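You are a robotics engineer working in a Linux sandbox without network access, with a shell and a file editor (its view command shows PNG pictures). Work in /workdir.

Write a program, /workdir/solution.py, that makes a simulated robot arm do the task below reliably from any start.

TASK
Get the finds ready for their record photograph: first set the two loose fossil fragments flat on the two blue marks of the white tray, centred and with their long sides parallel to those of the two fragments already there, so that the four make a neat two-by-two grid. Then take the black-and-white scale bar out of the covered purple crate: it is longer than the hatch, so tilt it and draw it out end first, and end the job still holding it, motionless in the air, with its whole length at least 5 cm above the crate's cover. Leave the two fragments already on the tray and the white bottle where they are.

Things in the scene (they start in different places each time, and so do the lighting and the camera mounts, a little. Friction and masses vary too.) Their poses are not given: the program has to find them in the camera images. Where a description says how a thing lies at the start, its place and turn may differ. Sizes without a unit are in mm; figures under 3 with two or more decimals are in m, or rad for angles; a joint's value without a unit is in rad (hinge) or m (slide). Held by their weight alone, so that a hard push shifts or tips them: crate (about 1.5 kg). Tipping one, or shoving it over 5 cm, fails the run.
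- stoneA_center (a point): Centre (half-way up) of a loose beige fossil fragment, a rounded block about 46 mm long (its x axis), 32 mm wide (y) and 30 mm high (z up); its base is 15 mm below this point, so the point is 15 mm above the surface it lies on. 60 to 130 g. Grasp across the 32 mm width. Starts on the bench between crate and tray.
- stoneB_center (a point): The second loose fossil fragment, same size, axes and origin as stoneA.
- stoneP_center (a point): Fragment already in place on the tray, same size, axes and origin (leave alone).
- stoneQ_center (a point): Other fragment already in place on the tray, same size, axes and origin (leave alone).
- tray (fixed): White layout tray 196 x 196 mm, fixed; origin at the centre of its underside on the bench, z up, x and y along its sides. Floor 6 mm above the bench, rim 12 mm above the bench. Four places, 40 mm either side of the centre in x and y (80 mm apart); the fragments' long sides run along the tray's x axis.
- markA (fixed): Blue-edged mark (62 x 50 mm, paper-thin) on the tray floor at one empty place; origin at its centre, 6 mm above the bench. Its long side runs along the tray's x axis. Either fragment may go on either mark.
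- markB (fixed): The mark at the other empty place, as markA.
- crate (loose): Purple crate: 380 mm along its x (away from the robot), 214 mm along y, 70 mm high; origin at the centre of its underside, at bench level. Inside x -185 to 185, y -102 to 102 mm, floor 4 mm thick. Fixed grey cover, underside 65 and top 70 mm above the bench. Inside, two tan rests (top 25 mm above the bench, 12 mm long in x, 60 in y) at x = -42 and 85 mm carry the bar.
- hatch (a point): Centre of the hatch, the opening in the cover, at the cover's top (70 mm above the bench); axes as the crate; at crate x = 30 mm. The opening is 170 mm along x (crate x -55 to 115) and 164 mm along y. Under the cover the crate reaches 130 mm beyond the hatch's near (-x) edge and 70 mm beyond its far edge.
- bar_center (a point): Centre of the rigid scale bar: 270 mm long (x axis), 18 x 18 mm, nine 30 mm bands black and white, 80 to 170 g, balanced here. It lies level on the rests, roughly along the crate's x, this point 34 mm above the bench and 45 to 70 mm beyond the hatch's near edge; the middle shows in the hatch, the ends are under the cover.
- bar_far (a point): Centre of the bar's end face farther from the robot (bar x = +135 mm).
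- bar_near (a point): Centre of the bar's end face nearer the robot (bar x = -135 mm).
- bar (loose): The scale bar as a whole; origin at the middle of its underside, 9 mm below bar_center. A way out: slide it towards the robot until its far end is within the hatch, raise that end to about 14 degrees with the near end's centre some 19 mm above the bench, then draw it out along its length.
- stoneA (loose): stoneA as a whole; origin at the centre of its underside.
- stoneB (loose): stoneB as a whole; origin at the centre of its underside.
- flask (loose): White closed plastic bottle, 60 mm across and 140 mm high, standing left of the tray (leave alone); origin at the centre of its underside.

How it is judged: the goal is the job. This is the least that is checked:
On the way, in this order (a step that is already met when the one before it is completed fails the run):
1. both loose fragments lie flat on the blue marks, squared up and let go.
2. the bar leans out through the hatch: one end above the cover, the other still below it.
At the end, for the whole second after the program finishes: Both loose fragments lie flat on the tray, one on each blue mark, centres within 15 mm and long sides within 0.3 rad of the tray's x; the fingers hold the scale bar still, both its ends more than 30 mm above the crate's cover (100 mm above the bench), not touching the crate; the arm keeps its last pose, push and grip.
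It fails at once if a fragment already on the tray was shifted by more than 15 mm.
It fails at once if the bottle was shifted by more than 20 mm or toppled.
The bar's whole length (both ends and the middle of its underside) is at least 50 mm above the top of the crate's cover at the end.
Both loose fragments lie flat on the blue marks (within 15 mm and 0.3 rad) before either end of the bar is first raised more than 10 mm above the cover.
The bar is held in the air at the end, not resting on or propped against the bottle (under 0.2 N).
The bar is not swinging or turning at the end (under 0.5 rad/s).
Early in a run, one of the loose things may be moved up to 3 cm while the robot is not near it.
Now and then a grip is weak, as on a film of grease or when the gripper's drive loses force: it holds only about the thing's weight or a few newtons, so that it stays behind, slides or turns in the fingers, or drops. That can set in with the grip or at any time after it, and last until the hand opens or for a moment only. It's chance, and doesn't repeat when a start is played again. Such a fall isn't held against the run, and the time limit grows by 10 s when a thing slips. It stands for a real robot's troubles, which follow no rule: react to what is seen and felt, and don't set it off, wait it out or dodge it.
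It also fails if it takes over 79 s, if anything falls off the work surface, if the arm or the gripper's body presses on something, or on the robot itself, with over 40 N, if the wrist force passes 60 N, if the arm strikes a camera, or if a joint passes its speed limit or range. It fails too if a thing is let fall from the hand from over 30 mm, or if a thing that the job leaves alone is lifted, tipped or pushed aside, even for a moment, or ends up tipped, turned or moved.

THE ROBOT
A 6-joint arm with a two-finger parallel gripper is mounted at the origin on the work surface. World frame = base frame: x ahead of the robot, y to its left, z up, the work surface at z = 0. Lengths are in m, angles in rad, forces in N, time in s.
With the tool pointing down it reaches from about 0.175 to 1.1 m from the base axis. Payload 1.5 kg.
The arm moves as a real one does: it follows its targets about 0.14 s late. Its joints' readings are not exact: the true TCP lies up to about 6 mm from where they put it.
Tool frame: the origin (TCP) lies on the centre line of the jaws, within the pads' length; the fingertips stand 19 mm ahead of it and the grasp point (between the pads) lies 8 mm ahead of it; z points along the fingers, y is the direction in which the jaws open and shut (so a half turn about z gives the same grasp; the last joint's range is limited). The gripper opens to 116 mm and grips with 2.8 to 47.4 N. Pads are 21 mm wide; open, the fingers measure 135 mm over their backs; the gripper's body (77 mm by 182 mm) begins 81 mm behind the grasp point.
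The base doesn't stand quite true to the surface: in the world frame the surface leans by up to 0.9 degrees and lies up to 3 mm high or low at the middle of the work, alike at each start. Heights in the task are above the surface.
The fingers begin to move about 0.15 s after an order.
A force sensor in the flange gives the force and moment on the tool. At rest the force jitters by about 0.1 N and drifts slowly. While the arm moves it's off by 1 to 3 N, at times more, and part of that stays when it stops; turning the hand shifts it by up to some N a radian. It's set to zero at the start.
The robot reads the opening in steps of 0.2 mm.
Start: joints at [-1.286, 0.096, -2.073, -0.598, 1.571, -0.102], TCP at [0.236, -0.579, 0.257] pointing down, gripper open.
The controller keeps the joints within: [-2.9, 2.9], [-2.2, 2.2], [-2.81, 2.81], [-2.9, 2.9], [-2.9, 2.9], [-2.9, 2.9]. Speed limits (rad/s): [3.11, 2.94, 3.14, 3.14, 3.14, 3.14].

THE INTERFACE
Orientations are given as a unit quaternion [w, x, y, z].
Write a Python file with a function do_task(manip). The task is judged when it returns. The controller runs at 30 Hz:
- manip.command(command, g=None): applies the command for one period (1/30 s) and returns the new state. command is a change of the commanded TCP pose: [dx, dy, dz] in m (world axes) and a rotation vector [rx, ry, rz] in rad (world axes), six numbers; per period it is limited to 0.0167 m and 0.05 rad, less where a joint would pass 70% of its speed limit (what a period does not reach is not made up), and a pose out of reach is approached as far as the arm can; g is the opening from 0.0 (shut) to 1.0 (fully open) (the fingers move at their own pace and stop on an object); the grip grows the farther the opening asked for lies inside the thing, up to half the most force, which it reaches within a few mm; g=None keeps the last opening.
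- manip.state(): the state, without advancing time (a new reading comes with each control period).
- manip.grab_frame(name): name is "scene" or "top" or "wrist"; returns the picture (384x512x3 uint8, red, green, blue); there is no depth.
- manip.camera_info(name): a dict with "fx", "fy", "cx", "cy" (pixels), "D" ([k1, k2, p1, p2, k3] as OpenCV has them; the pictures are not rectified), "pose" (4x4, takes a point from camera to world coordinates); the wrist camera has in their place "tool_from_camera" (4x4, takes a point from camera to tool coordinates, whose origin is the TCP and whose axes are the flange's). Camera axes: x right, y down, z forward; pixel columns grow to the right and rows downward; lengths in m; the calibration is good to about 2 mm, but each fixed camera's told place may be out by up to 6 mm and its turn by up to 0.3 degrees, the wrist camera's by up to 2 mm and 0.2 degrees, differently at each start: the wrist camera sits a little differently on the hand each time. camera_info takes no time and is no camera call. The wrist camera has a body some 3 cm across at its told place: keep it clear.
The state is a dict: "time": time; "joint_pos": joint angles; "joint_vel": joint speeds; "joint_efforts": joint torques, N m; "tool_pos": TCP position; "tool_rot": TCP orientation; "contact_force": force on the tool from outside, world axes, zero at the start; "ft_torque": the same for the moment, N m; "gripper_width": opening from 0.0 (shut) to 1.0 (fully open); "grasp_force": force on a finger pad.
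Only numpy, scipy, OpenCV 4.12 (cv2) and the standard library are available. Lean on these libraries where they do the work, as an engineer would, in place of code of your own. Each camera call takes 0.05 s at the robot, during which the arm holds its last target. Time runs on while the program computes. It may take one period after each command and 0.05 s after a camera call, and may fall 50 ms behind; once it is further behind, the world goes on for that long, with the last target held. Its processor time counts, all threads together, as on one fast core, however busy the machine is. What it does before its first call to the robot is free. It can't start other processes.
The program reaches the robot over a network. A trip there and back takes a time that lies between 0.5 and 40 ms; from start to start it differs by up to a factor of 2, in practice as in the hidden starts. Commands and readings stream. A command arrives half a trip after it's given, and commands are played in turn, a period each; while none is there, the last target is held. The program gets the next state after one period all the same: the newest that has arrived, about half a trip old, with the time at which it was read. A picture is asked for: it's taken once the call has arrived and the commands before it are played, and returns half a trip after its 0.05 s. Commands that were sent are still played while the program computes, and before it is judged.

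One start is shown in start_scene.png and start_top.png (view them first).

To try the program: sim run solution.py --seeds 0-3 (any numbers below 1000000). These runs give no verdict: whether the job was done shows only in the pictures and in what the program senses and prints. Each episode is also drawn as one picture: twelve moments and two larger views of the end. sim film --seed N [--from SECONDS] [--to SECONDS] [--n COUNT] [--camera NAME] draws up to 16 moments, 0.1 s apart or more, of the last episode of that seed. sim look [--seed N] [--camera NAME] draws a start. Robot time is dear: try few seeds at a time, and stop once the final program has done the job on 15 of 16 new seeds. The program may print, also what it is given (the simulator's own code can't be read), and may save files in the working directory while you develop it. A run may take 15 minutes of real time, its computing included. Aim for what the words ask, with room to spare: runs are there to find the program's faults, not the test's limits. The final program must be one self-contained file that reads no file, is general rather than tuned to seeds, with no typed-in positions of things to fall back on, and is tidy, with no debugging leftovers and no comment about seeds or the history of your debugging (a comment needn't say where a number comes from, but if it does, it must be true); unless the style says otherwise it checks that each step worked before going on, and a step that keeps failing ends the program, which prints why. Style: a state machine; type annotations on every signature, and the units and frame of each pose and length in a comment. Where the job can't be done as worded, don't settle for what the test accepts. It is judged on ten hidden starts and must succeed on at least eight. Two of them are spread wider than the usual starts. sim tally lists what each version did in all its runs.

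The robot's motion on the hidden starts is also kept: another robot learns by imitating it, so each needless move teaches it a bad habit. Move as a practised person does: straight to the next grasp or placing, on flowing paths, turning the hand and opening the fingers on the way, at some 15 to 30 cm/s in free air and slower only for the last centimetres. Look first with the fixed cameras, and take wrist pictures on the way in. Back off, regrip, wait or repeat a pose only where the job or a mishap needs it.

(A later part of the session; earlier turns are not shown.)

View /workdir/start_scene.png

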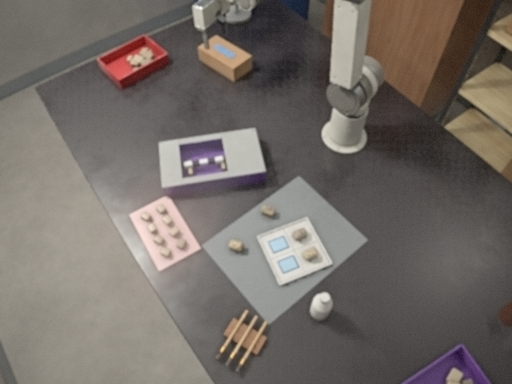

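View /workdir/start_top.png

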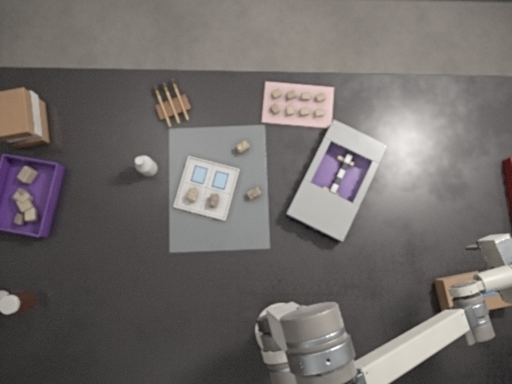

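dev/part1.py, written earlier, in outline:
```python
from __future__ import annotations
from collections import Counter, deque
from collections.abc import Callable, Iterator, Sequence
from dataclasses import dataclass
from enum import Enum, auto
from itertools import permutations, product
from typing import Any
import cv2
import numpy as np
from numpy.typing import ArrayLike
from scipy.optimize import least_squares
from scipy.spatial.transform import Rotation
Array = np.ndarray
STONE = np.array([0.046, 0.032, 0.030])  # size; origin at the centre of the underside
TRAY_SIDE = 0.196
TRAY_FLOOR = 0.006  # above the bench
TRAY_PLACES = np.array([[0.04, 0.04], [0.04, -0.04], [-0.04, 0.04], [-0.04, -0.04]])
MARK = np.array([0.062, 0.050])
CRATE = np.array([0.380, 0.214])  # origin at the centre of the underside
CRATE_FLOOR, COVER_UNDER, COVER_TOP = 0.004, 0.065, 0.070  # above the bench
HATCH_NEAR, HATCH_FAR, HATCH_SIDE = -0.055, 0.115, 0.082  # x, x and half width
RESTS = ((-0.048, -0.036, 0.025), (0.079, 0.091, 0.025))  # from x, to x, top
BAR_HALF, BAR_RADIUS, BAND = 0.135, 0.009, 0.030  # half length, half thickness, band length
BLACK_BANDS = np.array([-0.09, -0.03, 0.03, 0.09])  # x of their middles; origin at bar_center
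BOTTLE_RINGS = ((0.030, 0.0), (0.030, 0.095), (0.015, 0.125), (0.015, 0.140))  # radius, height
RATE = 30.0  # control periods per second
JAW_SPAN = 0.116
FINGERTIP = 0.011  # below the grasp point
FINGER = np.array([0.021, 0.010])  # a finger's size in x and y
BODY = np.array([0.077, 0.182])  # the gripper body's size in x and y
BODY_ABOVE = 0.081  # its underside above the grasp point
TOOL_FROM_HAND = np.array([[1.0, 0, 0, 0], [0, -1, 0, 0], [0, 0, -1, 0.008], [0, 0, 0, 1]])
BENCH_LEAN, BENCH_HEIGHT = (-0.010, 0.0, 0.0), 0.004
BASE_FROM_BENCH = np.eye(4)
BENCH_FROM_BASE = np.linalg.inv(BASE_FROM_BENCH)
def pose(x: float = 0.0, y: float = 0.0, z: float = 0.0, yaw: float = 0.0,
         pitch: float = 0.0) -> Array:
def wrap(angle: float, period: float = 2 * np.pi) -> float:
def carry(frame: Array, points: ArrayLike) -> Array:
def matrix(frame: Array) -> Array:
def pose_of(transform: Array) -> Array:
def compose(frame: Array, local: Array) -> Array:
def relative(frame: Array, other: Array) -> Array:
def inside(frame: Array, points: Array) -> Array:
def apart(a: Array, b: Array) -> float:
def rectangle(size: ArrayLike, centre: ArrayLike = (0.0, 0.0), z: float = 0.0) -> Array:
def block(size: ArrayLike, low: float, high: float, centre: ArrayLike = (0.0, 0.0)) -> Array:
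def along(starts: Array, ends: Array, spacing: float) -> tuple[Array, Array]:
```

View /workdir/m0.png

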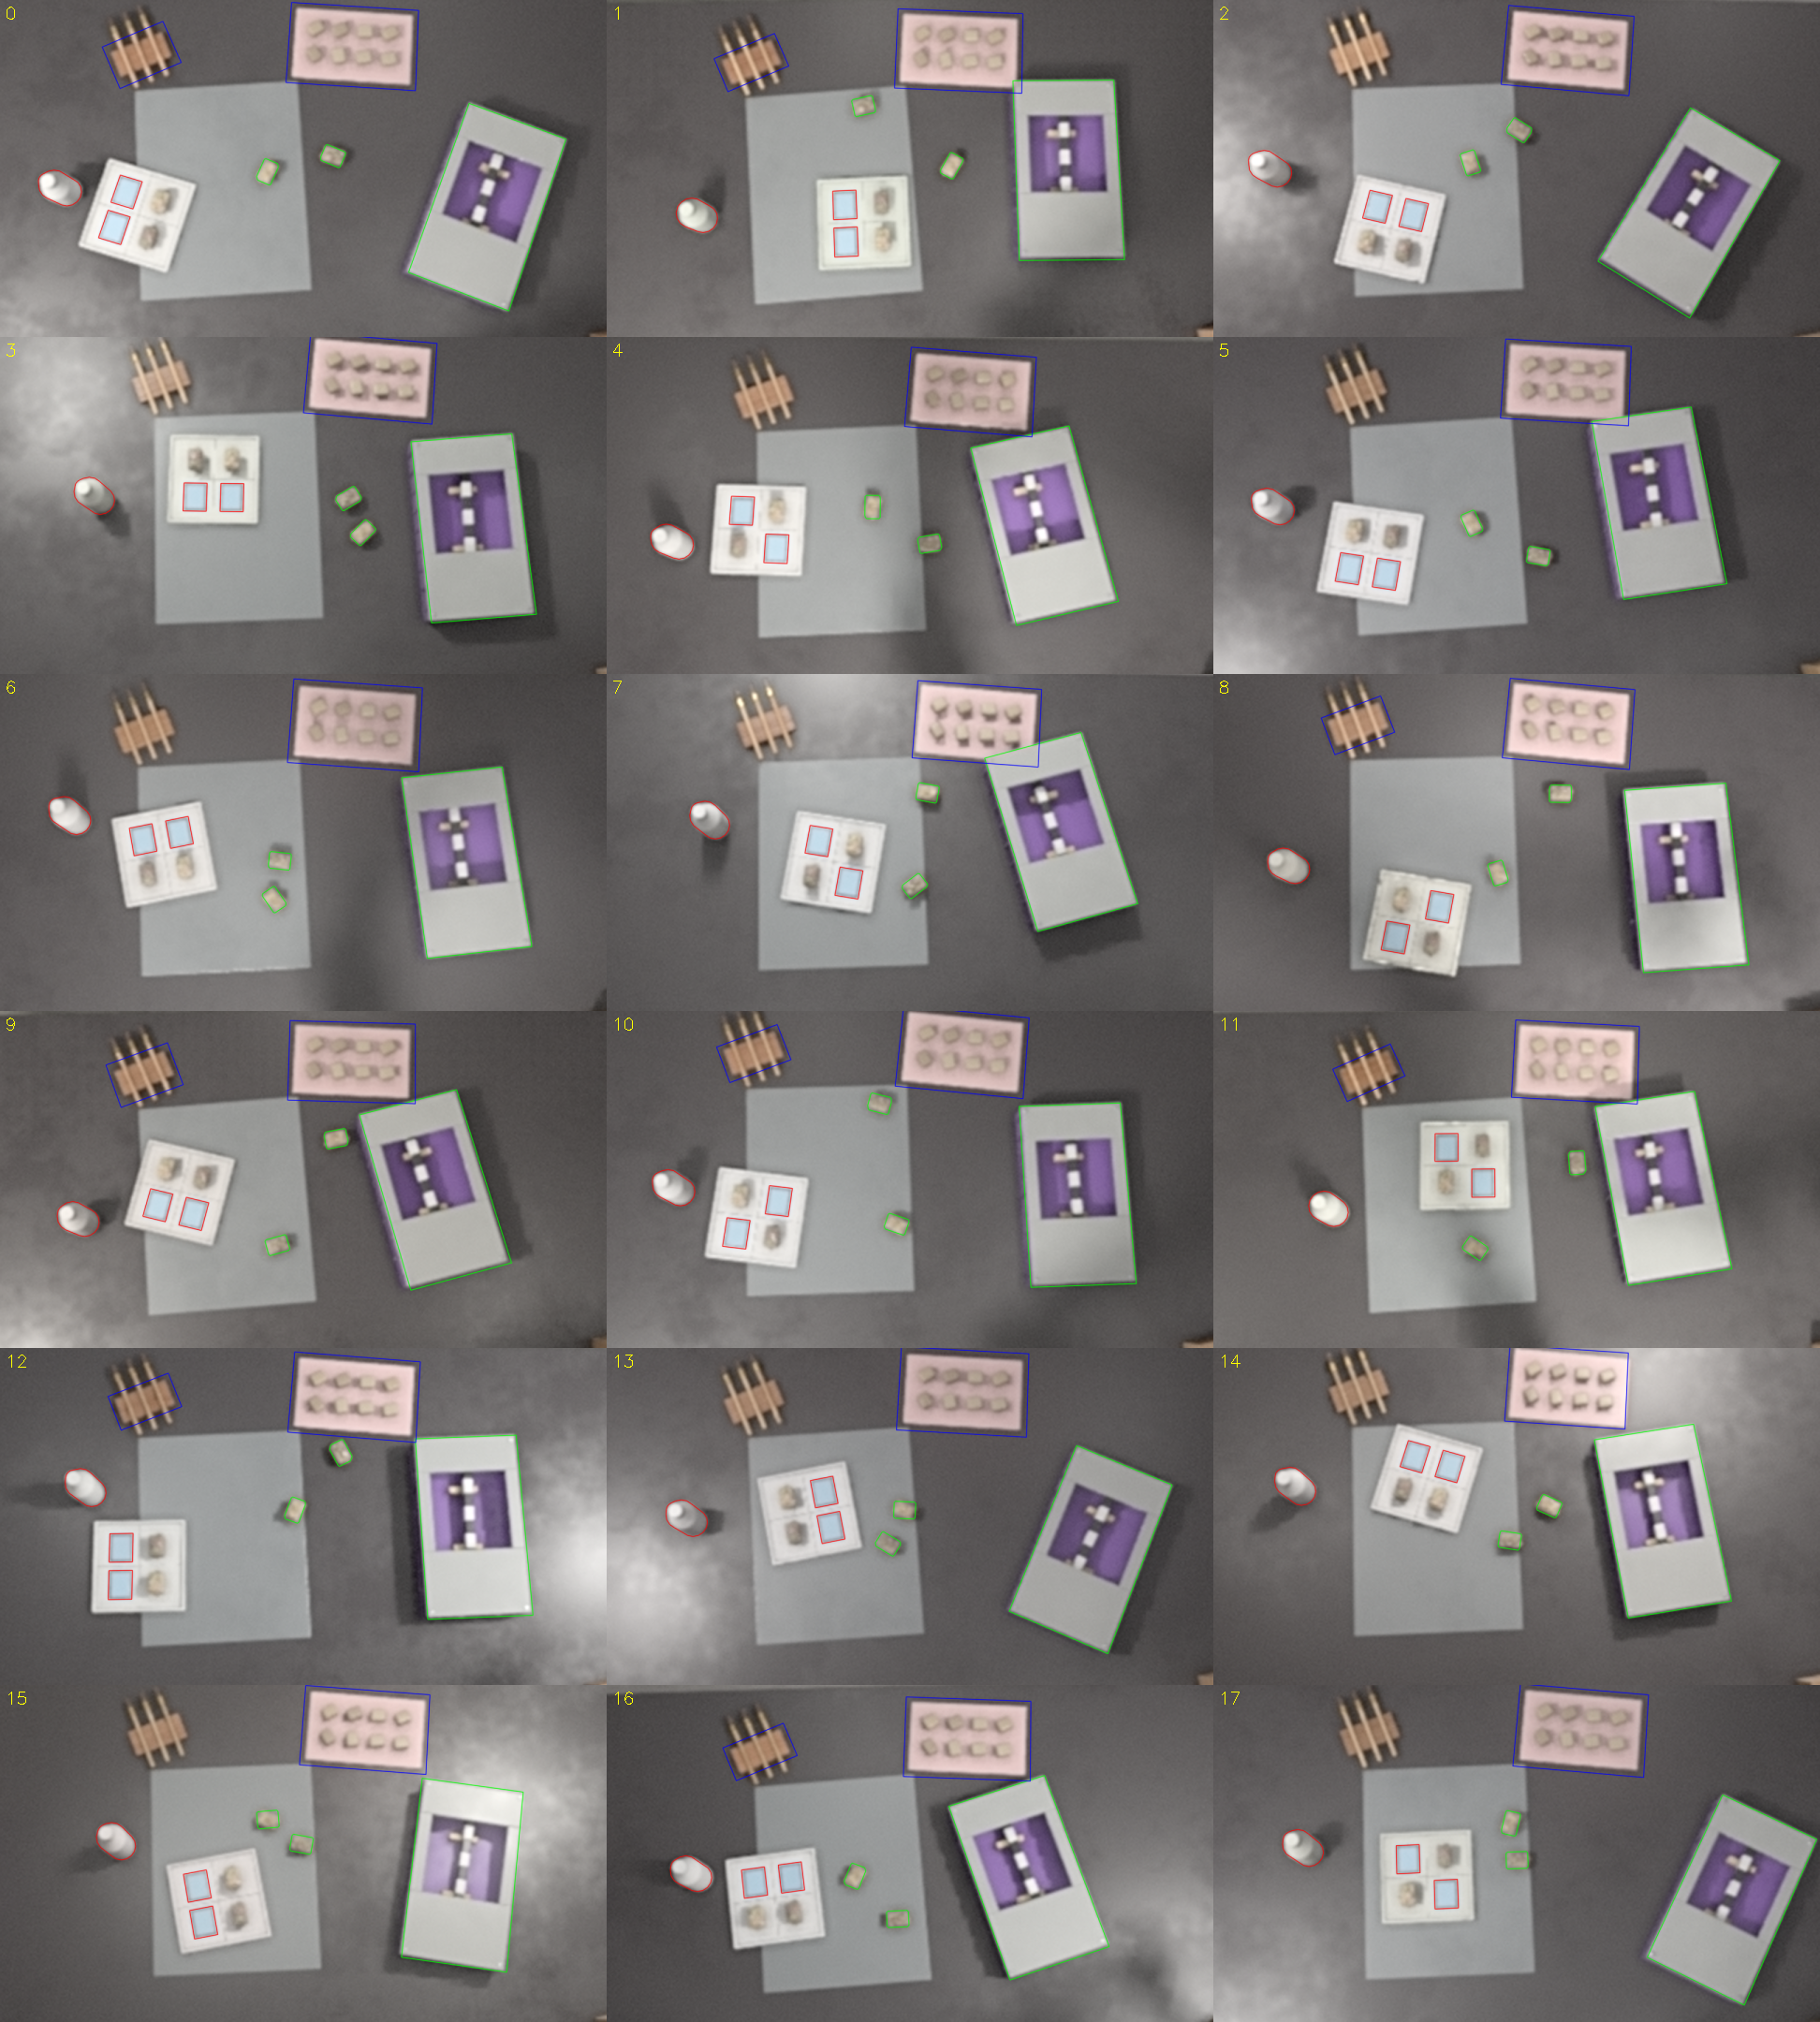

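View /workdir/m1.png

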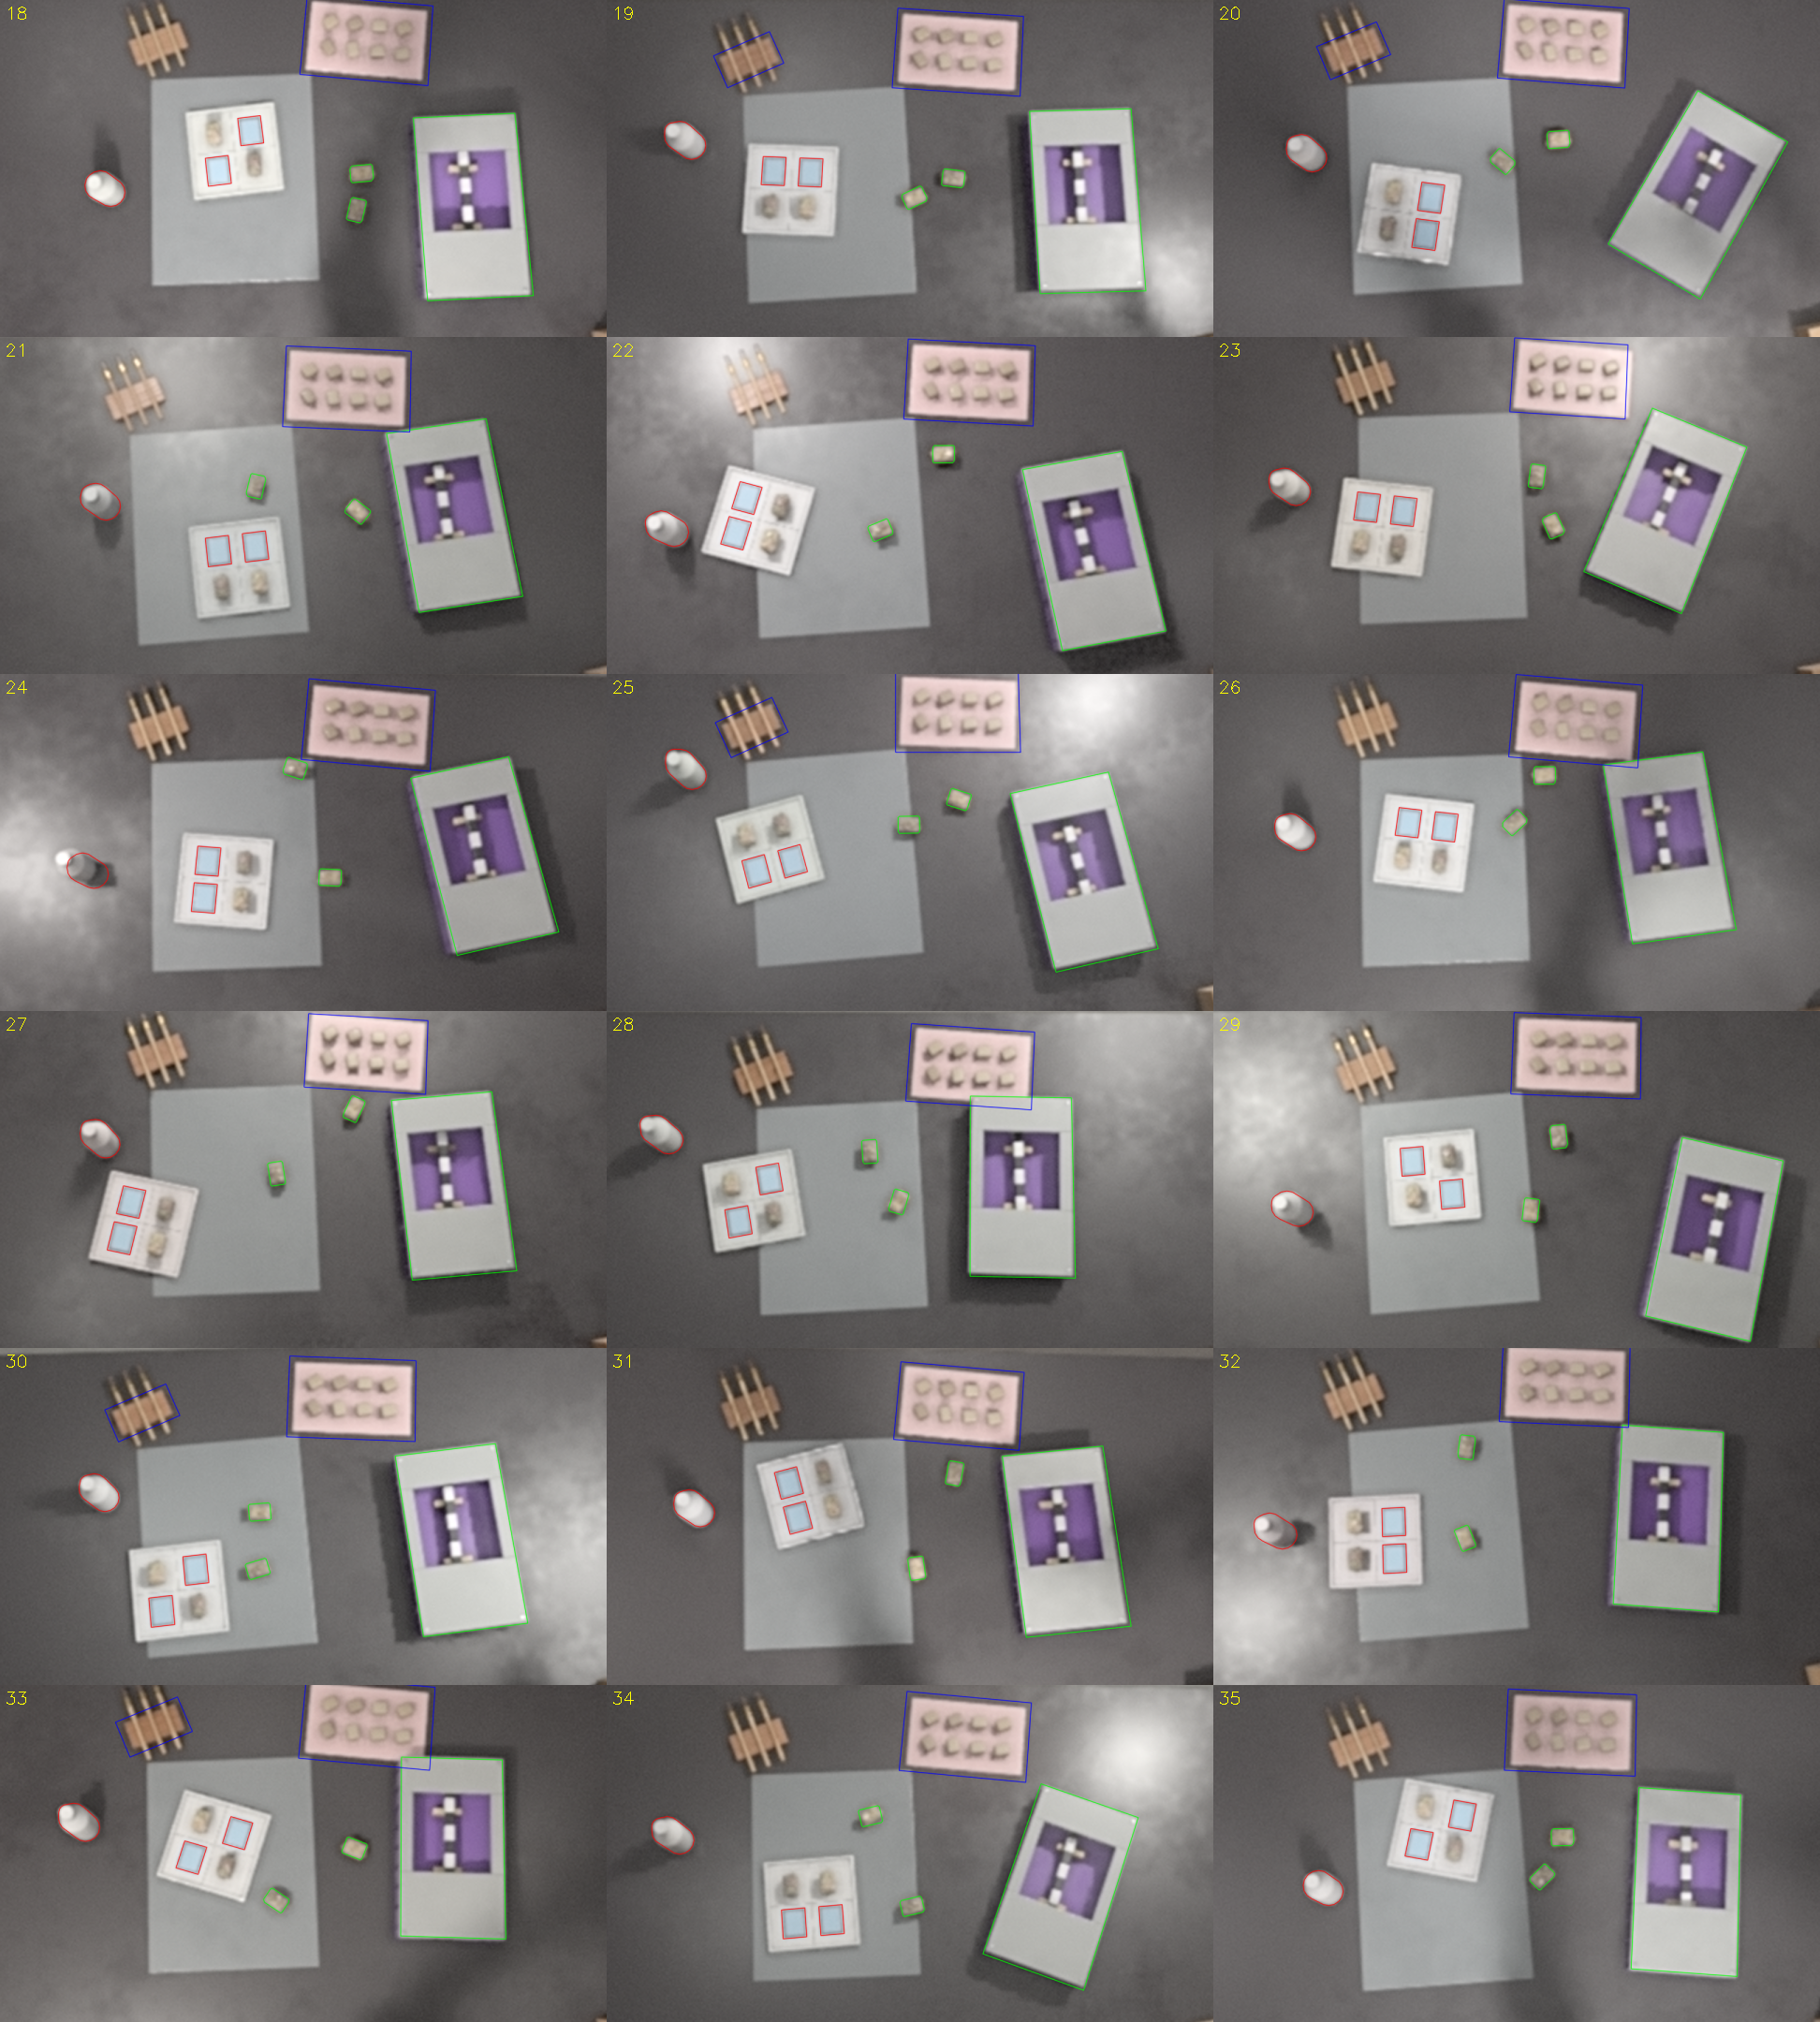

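```bash
cd /workdir; cat > dev/test_wrist.py <<'E'
import sys,pickle,glob,time; sys.path.insert(0,'dev')
from part1 import *
np.set_printoptions(precision=1,suppress=True,linewidth=200)
d=pickle.load(open('data/p1.pkl','rb')); info=d['info']
def tool(s):
    T=np.eye(4); T[:3,:3]=Rotation.from_quat(s['tool_rot'],scalar_first=True).as_matrix(); T[:3,3]=s['tool_pos']; return BENCH_FROM_BASE@T
v=View(d['pics'][0]['im'],info['top'],BENCH_FROM_BASE@info['top']['pose'])
tr=find_tray(v);cr=find_crate(v);print(tr.frame*1e3,cr*1e3, [s*1e3 for s in find_stones(v,0,lambda p:-.1<p[1]<.2 and .4<p[0]<.7)])
K=2;ims=[]
def draw(im,v,f,shape,c):
    cv2.polylines(im,[np.int32((v.hull(f,shape)+.5)*K*16-8)],True,c,1,cv2.LINE_AA,4)
last='';
for i,p in enumerate(d['pics']):
    if p['cam']!='wrist': continue
    tag=p['tag'] if p['tag']!='moving' else d['pics'][i+1]['tag']
    for a in ((0,1) if p['tag']=='moving' else (0,)):
        T=tool(p['after' if a else 'before']); t0=time.process_time()
        v=View(p['im'],info['wrist'],T@info['wrist']['tool_from_camera']); hand=pose_of(T@TOOL_FROM_HAND); w=p['before']['gripper_width']*JAW_SPAN
        for sd in (-1,1): v.cover(hand,block((.022,.012),-FINGERTIP,BODY_ABOVE,(0,sd*(w/2+.005))))
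        v.cover(hand,block((.04,.19),.066,.09))
        im=cv2.resize(cv2.undistort(p['im'],v.lens,info['wrist']['D'])[...,::-1]//(2-v.clear[...,None]),None,fx=K,fy=K,interpolation=cv2.INTER_CUBIC)
        if 'crate' in tag:
            c,s=fit_crate(v,cr,pose(.02,.02,.008,.05),(30,10,3)); b=find_bar(v,c,[resting_bar(x,0) for x in np.arange(-.025,.035,.005)],.03,.12)
            print(p['tag'],a,c*1e3,'%.2f'%s,relative(c,b)*1e3); draw(im,v,c,rectangle((.17,.164),(.03,0),.065),(0,255,0)); draw(im,v,b,rectangle((.27,.018),z=.009),(0,0,255))
        elif 'tray' in tag:
            f,s=fit_tray(v,tr,pose(.01,.01,.008,.05),(20,8,3)); t2=Tray(f,tr.marks)
            for k in tr.marks: draw(im,v,t2.place(k),rectangle(MARK),(0,0,255))
            st=find_stones(v,f[2]+.006,lambda p:gap(p[None,:3],f,(.2,.2))<0)
            for q in st: draw(im,v,q,STONE_SHAPE,(0,255,0))
            print(p['tag'],a,f*1e3,'%.2f'%s,[relative(f,q)[[0,1,3]]*1e3 for q in st])
        else:
            st=find_stones(v,0,lambda p:True)
            for q in st: draw(im,v,q,STONE_SHAPE,(0,255,0))
            print(p['tag'],a,[q[[0,1,3]]*1e3 for q in st],[fit_stone(v,q,pose(.005,.005,.01,.1),(4,2))[0][2]*1e3 for q in st])
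        print('    ms',round((time.process_time()-t0)*1e3), p['after']['time']-p['before']['time'])
        if a==0: ims.append(im)
sel=[ims[i] for i in (0,2,5,7,8,9,12,13)]
cv2.imwrite('m.png',np.vstack([np.hstack(sel[i:i+2]) for i in range(0,6,2)]))
E
OMP_NUM_THREADS=1 python3 dev/test_wrist.py
```

View /workdir/m.png

```text
[ 447.   418.4    0.  -301.1    0. ] [ 454.7 -315.4    0.  -375.8    0. ] [array([ 537.2,  141.1,    0. , 2723.4,    0. ]), array([ 570.8,   -0.2,    0. , 1154. ,    0. ])]
crate22 0 [ 451.9 -319.3    2.6 -380.4    0. ] 0.94 [-19.    3.2  34.8  31.    3.2]
    ms 34 0.050000000000000266
moving 0 [ 451.8 -319.3    3.8 -380.4    0. ] 0.52 [-19.    2.7  33.6  39.9   4. ]
    ms 33 0.058399999999999785
moving 1 [ 450.9 -318.3   -6.1 -380.1    0. ] 0.52 [-19.1   2.7  33.8  39.8   1.2]
    ms 33 0.058399999999999785
crate13 0 [ 452.1 -319.1    4.  -382.6    0. ] 0.59 [-17.7   3.9  33.2  25.2  60. ]
    ms 35 0.04999999999999982
crate11 0 [ 452.2 -319.6    3.6 -380.2    0. ] 0.64 [-19.4   1.5  33.2  58.1  -1.3]
    ms 32 0.04999999999999982
moving 0 [array([ 566.8,   -3.7, 1347.7])] [np.float64(-8.731978836164961)]
    ms 25 0.04999999999999982
moving 1 [array([ 569. ,    9.6, 1359.3])] [np.float64(-8.923371525649824)]
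    ms 21 0.04999999999999982
B15 0 [array([ 567.1,   -3.8, 1286.4]), array([ 541.9,  150.7, 2461.9])] [np.float64(-4.403891657805792), np.float64(-17.664333481652395)]
    ms 34 0.05830000000000002
moving 0 [array([ 567.2,   -5.5, 1262.4]), array([ 542.2,  149.8, 2477.4])] [np.float64(-6.7696650304066575), np.float64(-15.467971807810745)]
    ms 34 0.049999999999998934
moving 1 [array([ 568.5,   -5.2, 1281. ]), array([ 534.5,  145.9, 2512.7])] [np.float64(-9.58309986542312), np.float64(-19.268347768334053)]
    ms 34 0.049999999999998934
B08 0 [array([ 569. ,   -6.6, 1295.5])] [np.float64(-4.680228547023414)]
    ms 26 0.0583999999999989
A08 0 [array([ 543.1,  152. , 2565. ]), array([ 567.7,   -3.6, 1290.6])] [np.float64(-6.85276411248434), np.float64(-4.095534541097094)]
    ms 34 0.05000000000000071
moving 0 [ 443.4  416.5    3.5 -293.2    0. ] 0.79 [array([  40.7,  -39.9, 2991. ])]
    ms 27 0.05000000000000071
moving 1 [ 443.8  427.9    4.2 -292.4    0. ] 0.79 [array([  40.8,  -40. , 2998. ])]
    ms 31 0.05000000000000071
tray16 0 [ 443.   417.8    3.  -297.3    0. ] 0.86 [array([  36.4,  -40.7, 3140.6]), array([  -38.1,   -39.4, -3098.6])]
    ms 35 0.05829999999999913
moving 0 [ 443.   417.8    2.8 -296.9    0. ] 0.81 [array([   38.9,   -40. , -3083.4]), array([  -40.7,   -39.5, -3105.6])]
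    ms 36 0.05000000000000071
moving 1 [ 443.1  418.1   -3.1 -296.6    0. ] 0.81 [array([   38.9,   -40. , -3085. ]), array([  -40.7,   -39.4, -3105.9])]
    ms 32 0.05000000000000071
tray09 0 [ 442.8  417.9    3.2 -300.8    0. ] 0.65 [array([   41.4,   -40.6, -3136.6])]
    ms 39 0.0583999999999989
tray20 0 [ 444.8  415.5    2.1 -298.6    0. ] 1.00 [array([   39.4,   -40.4, -3048.2]), array([ -41.6,  -41.6, 3124.2])]
    ms 32 0.04999999999999716
```

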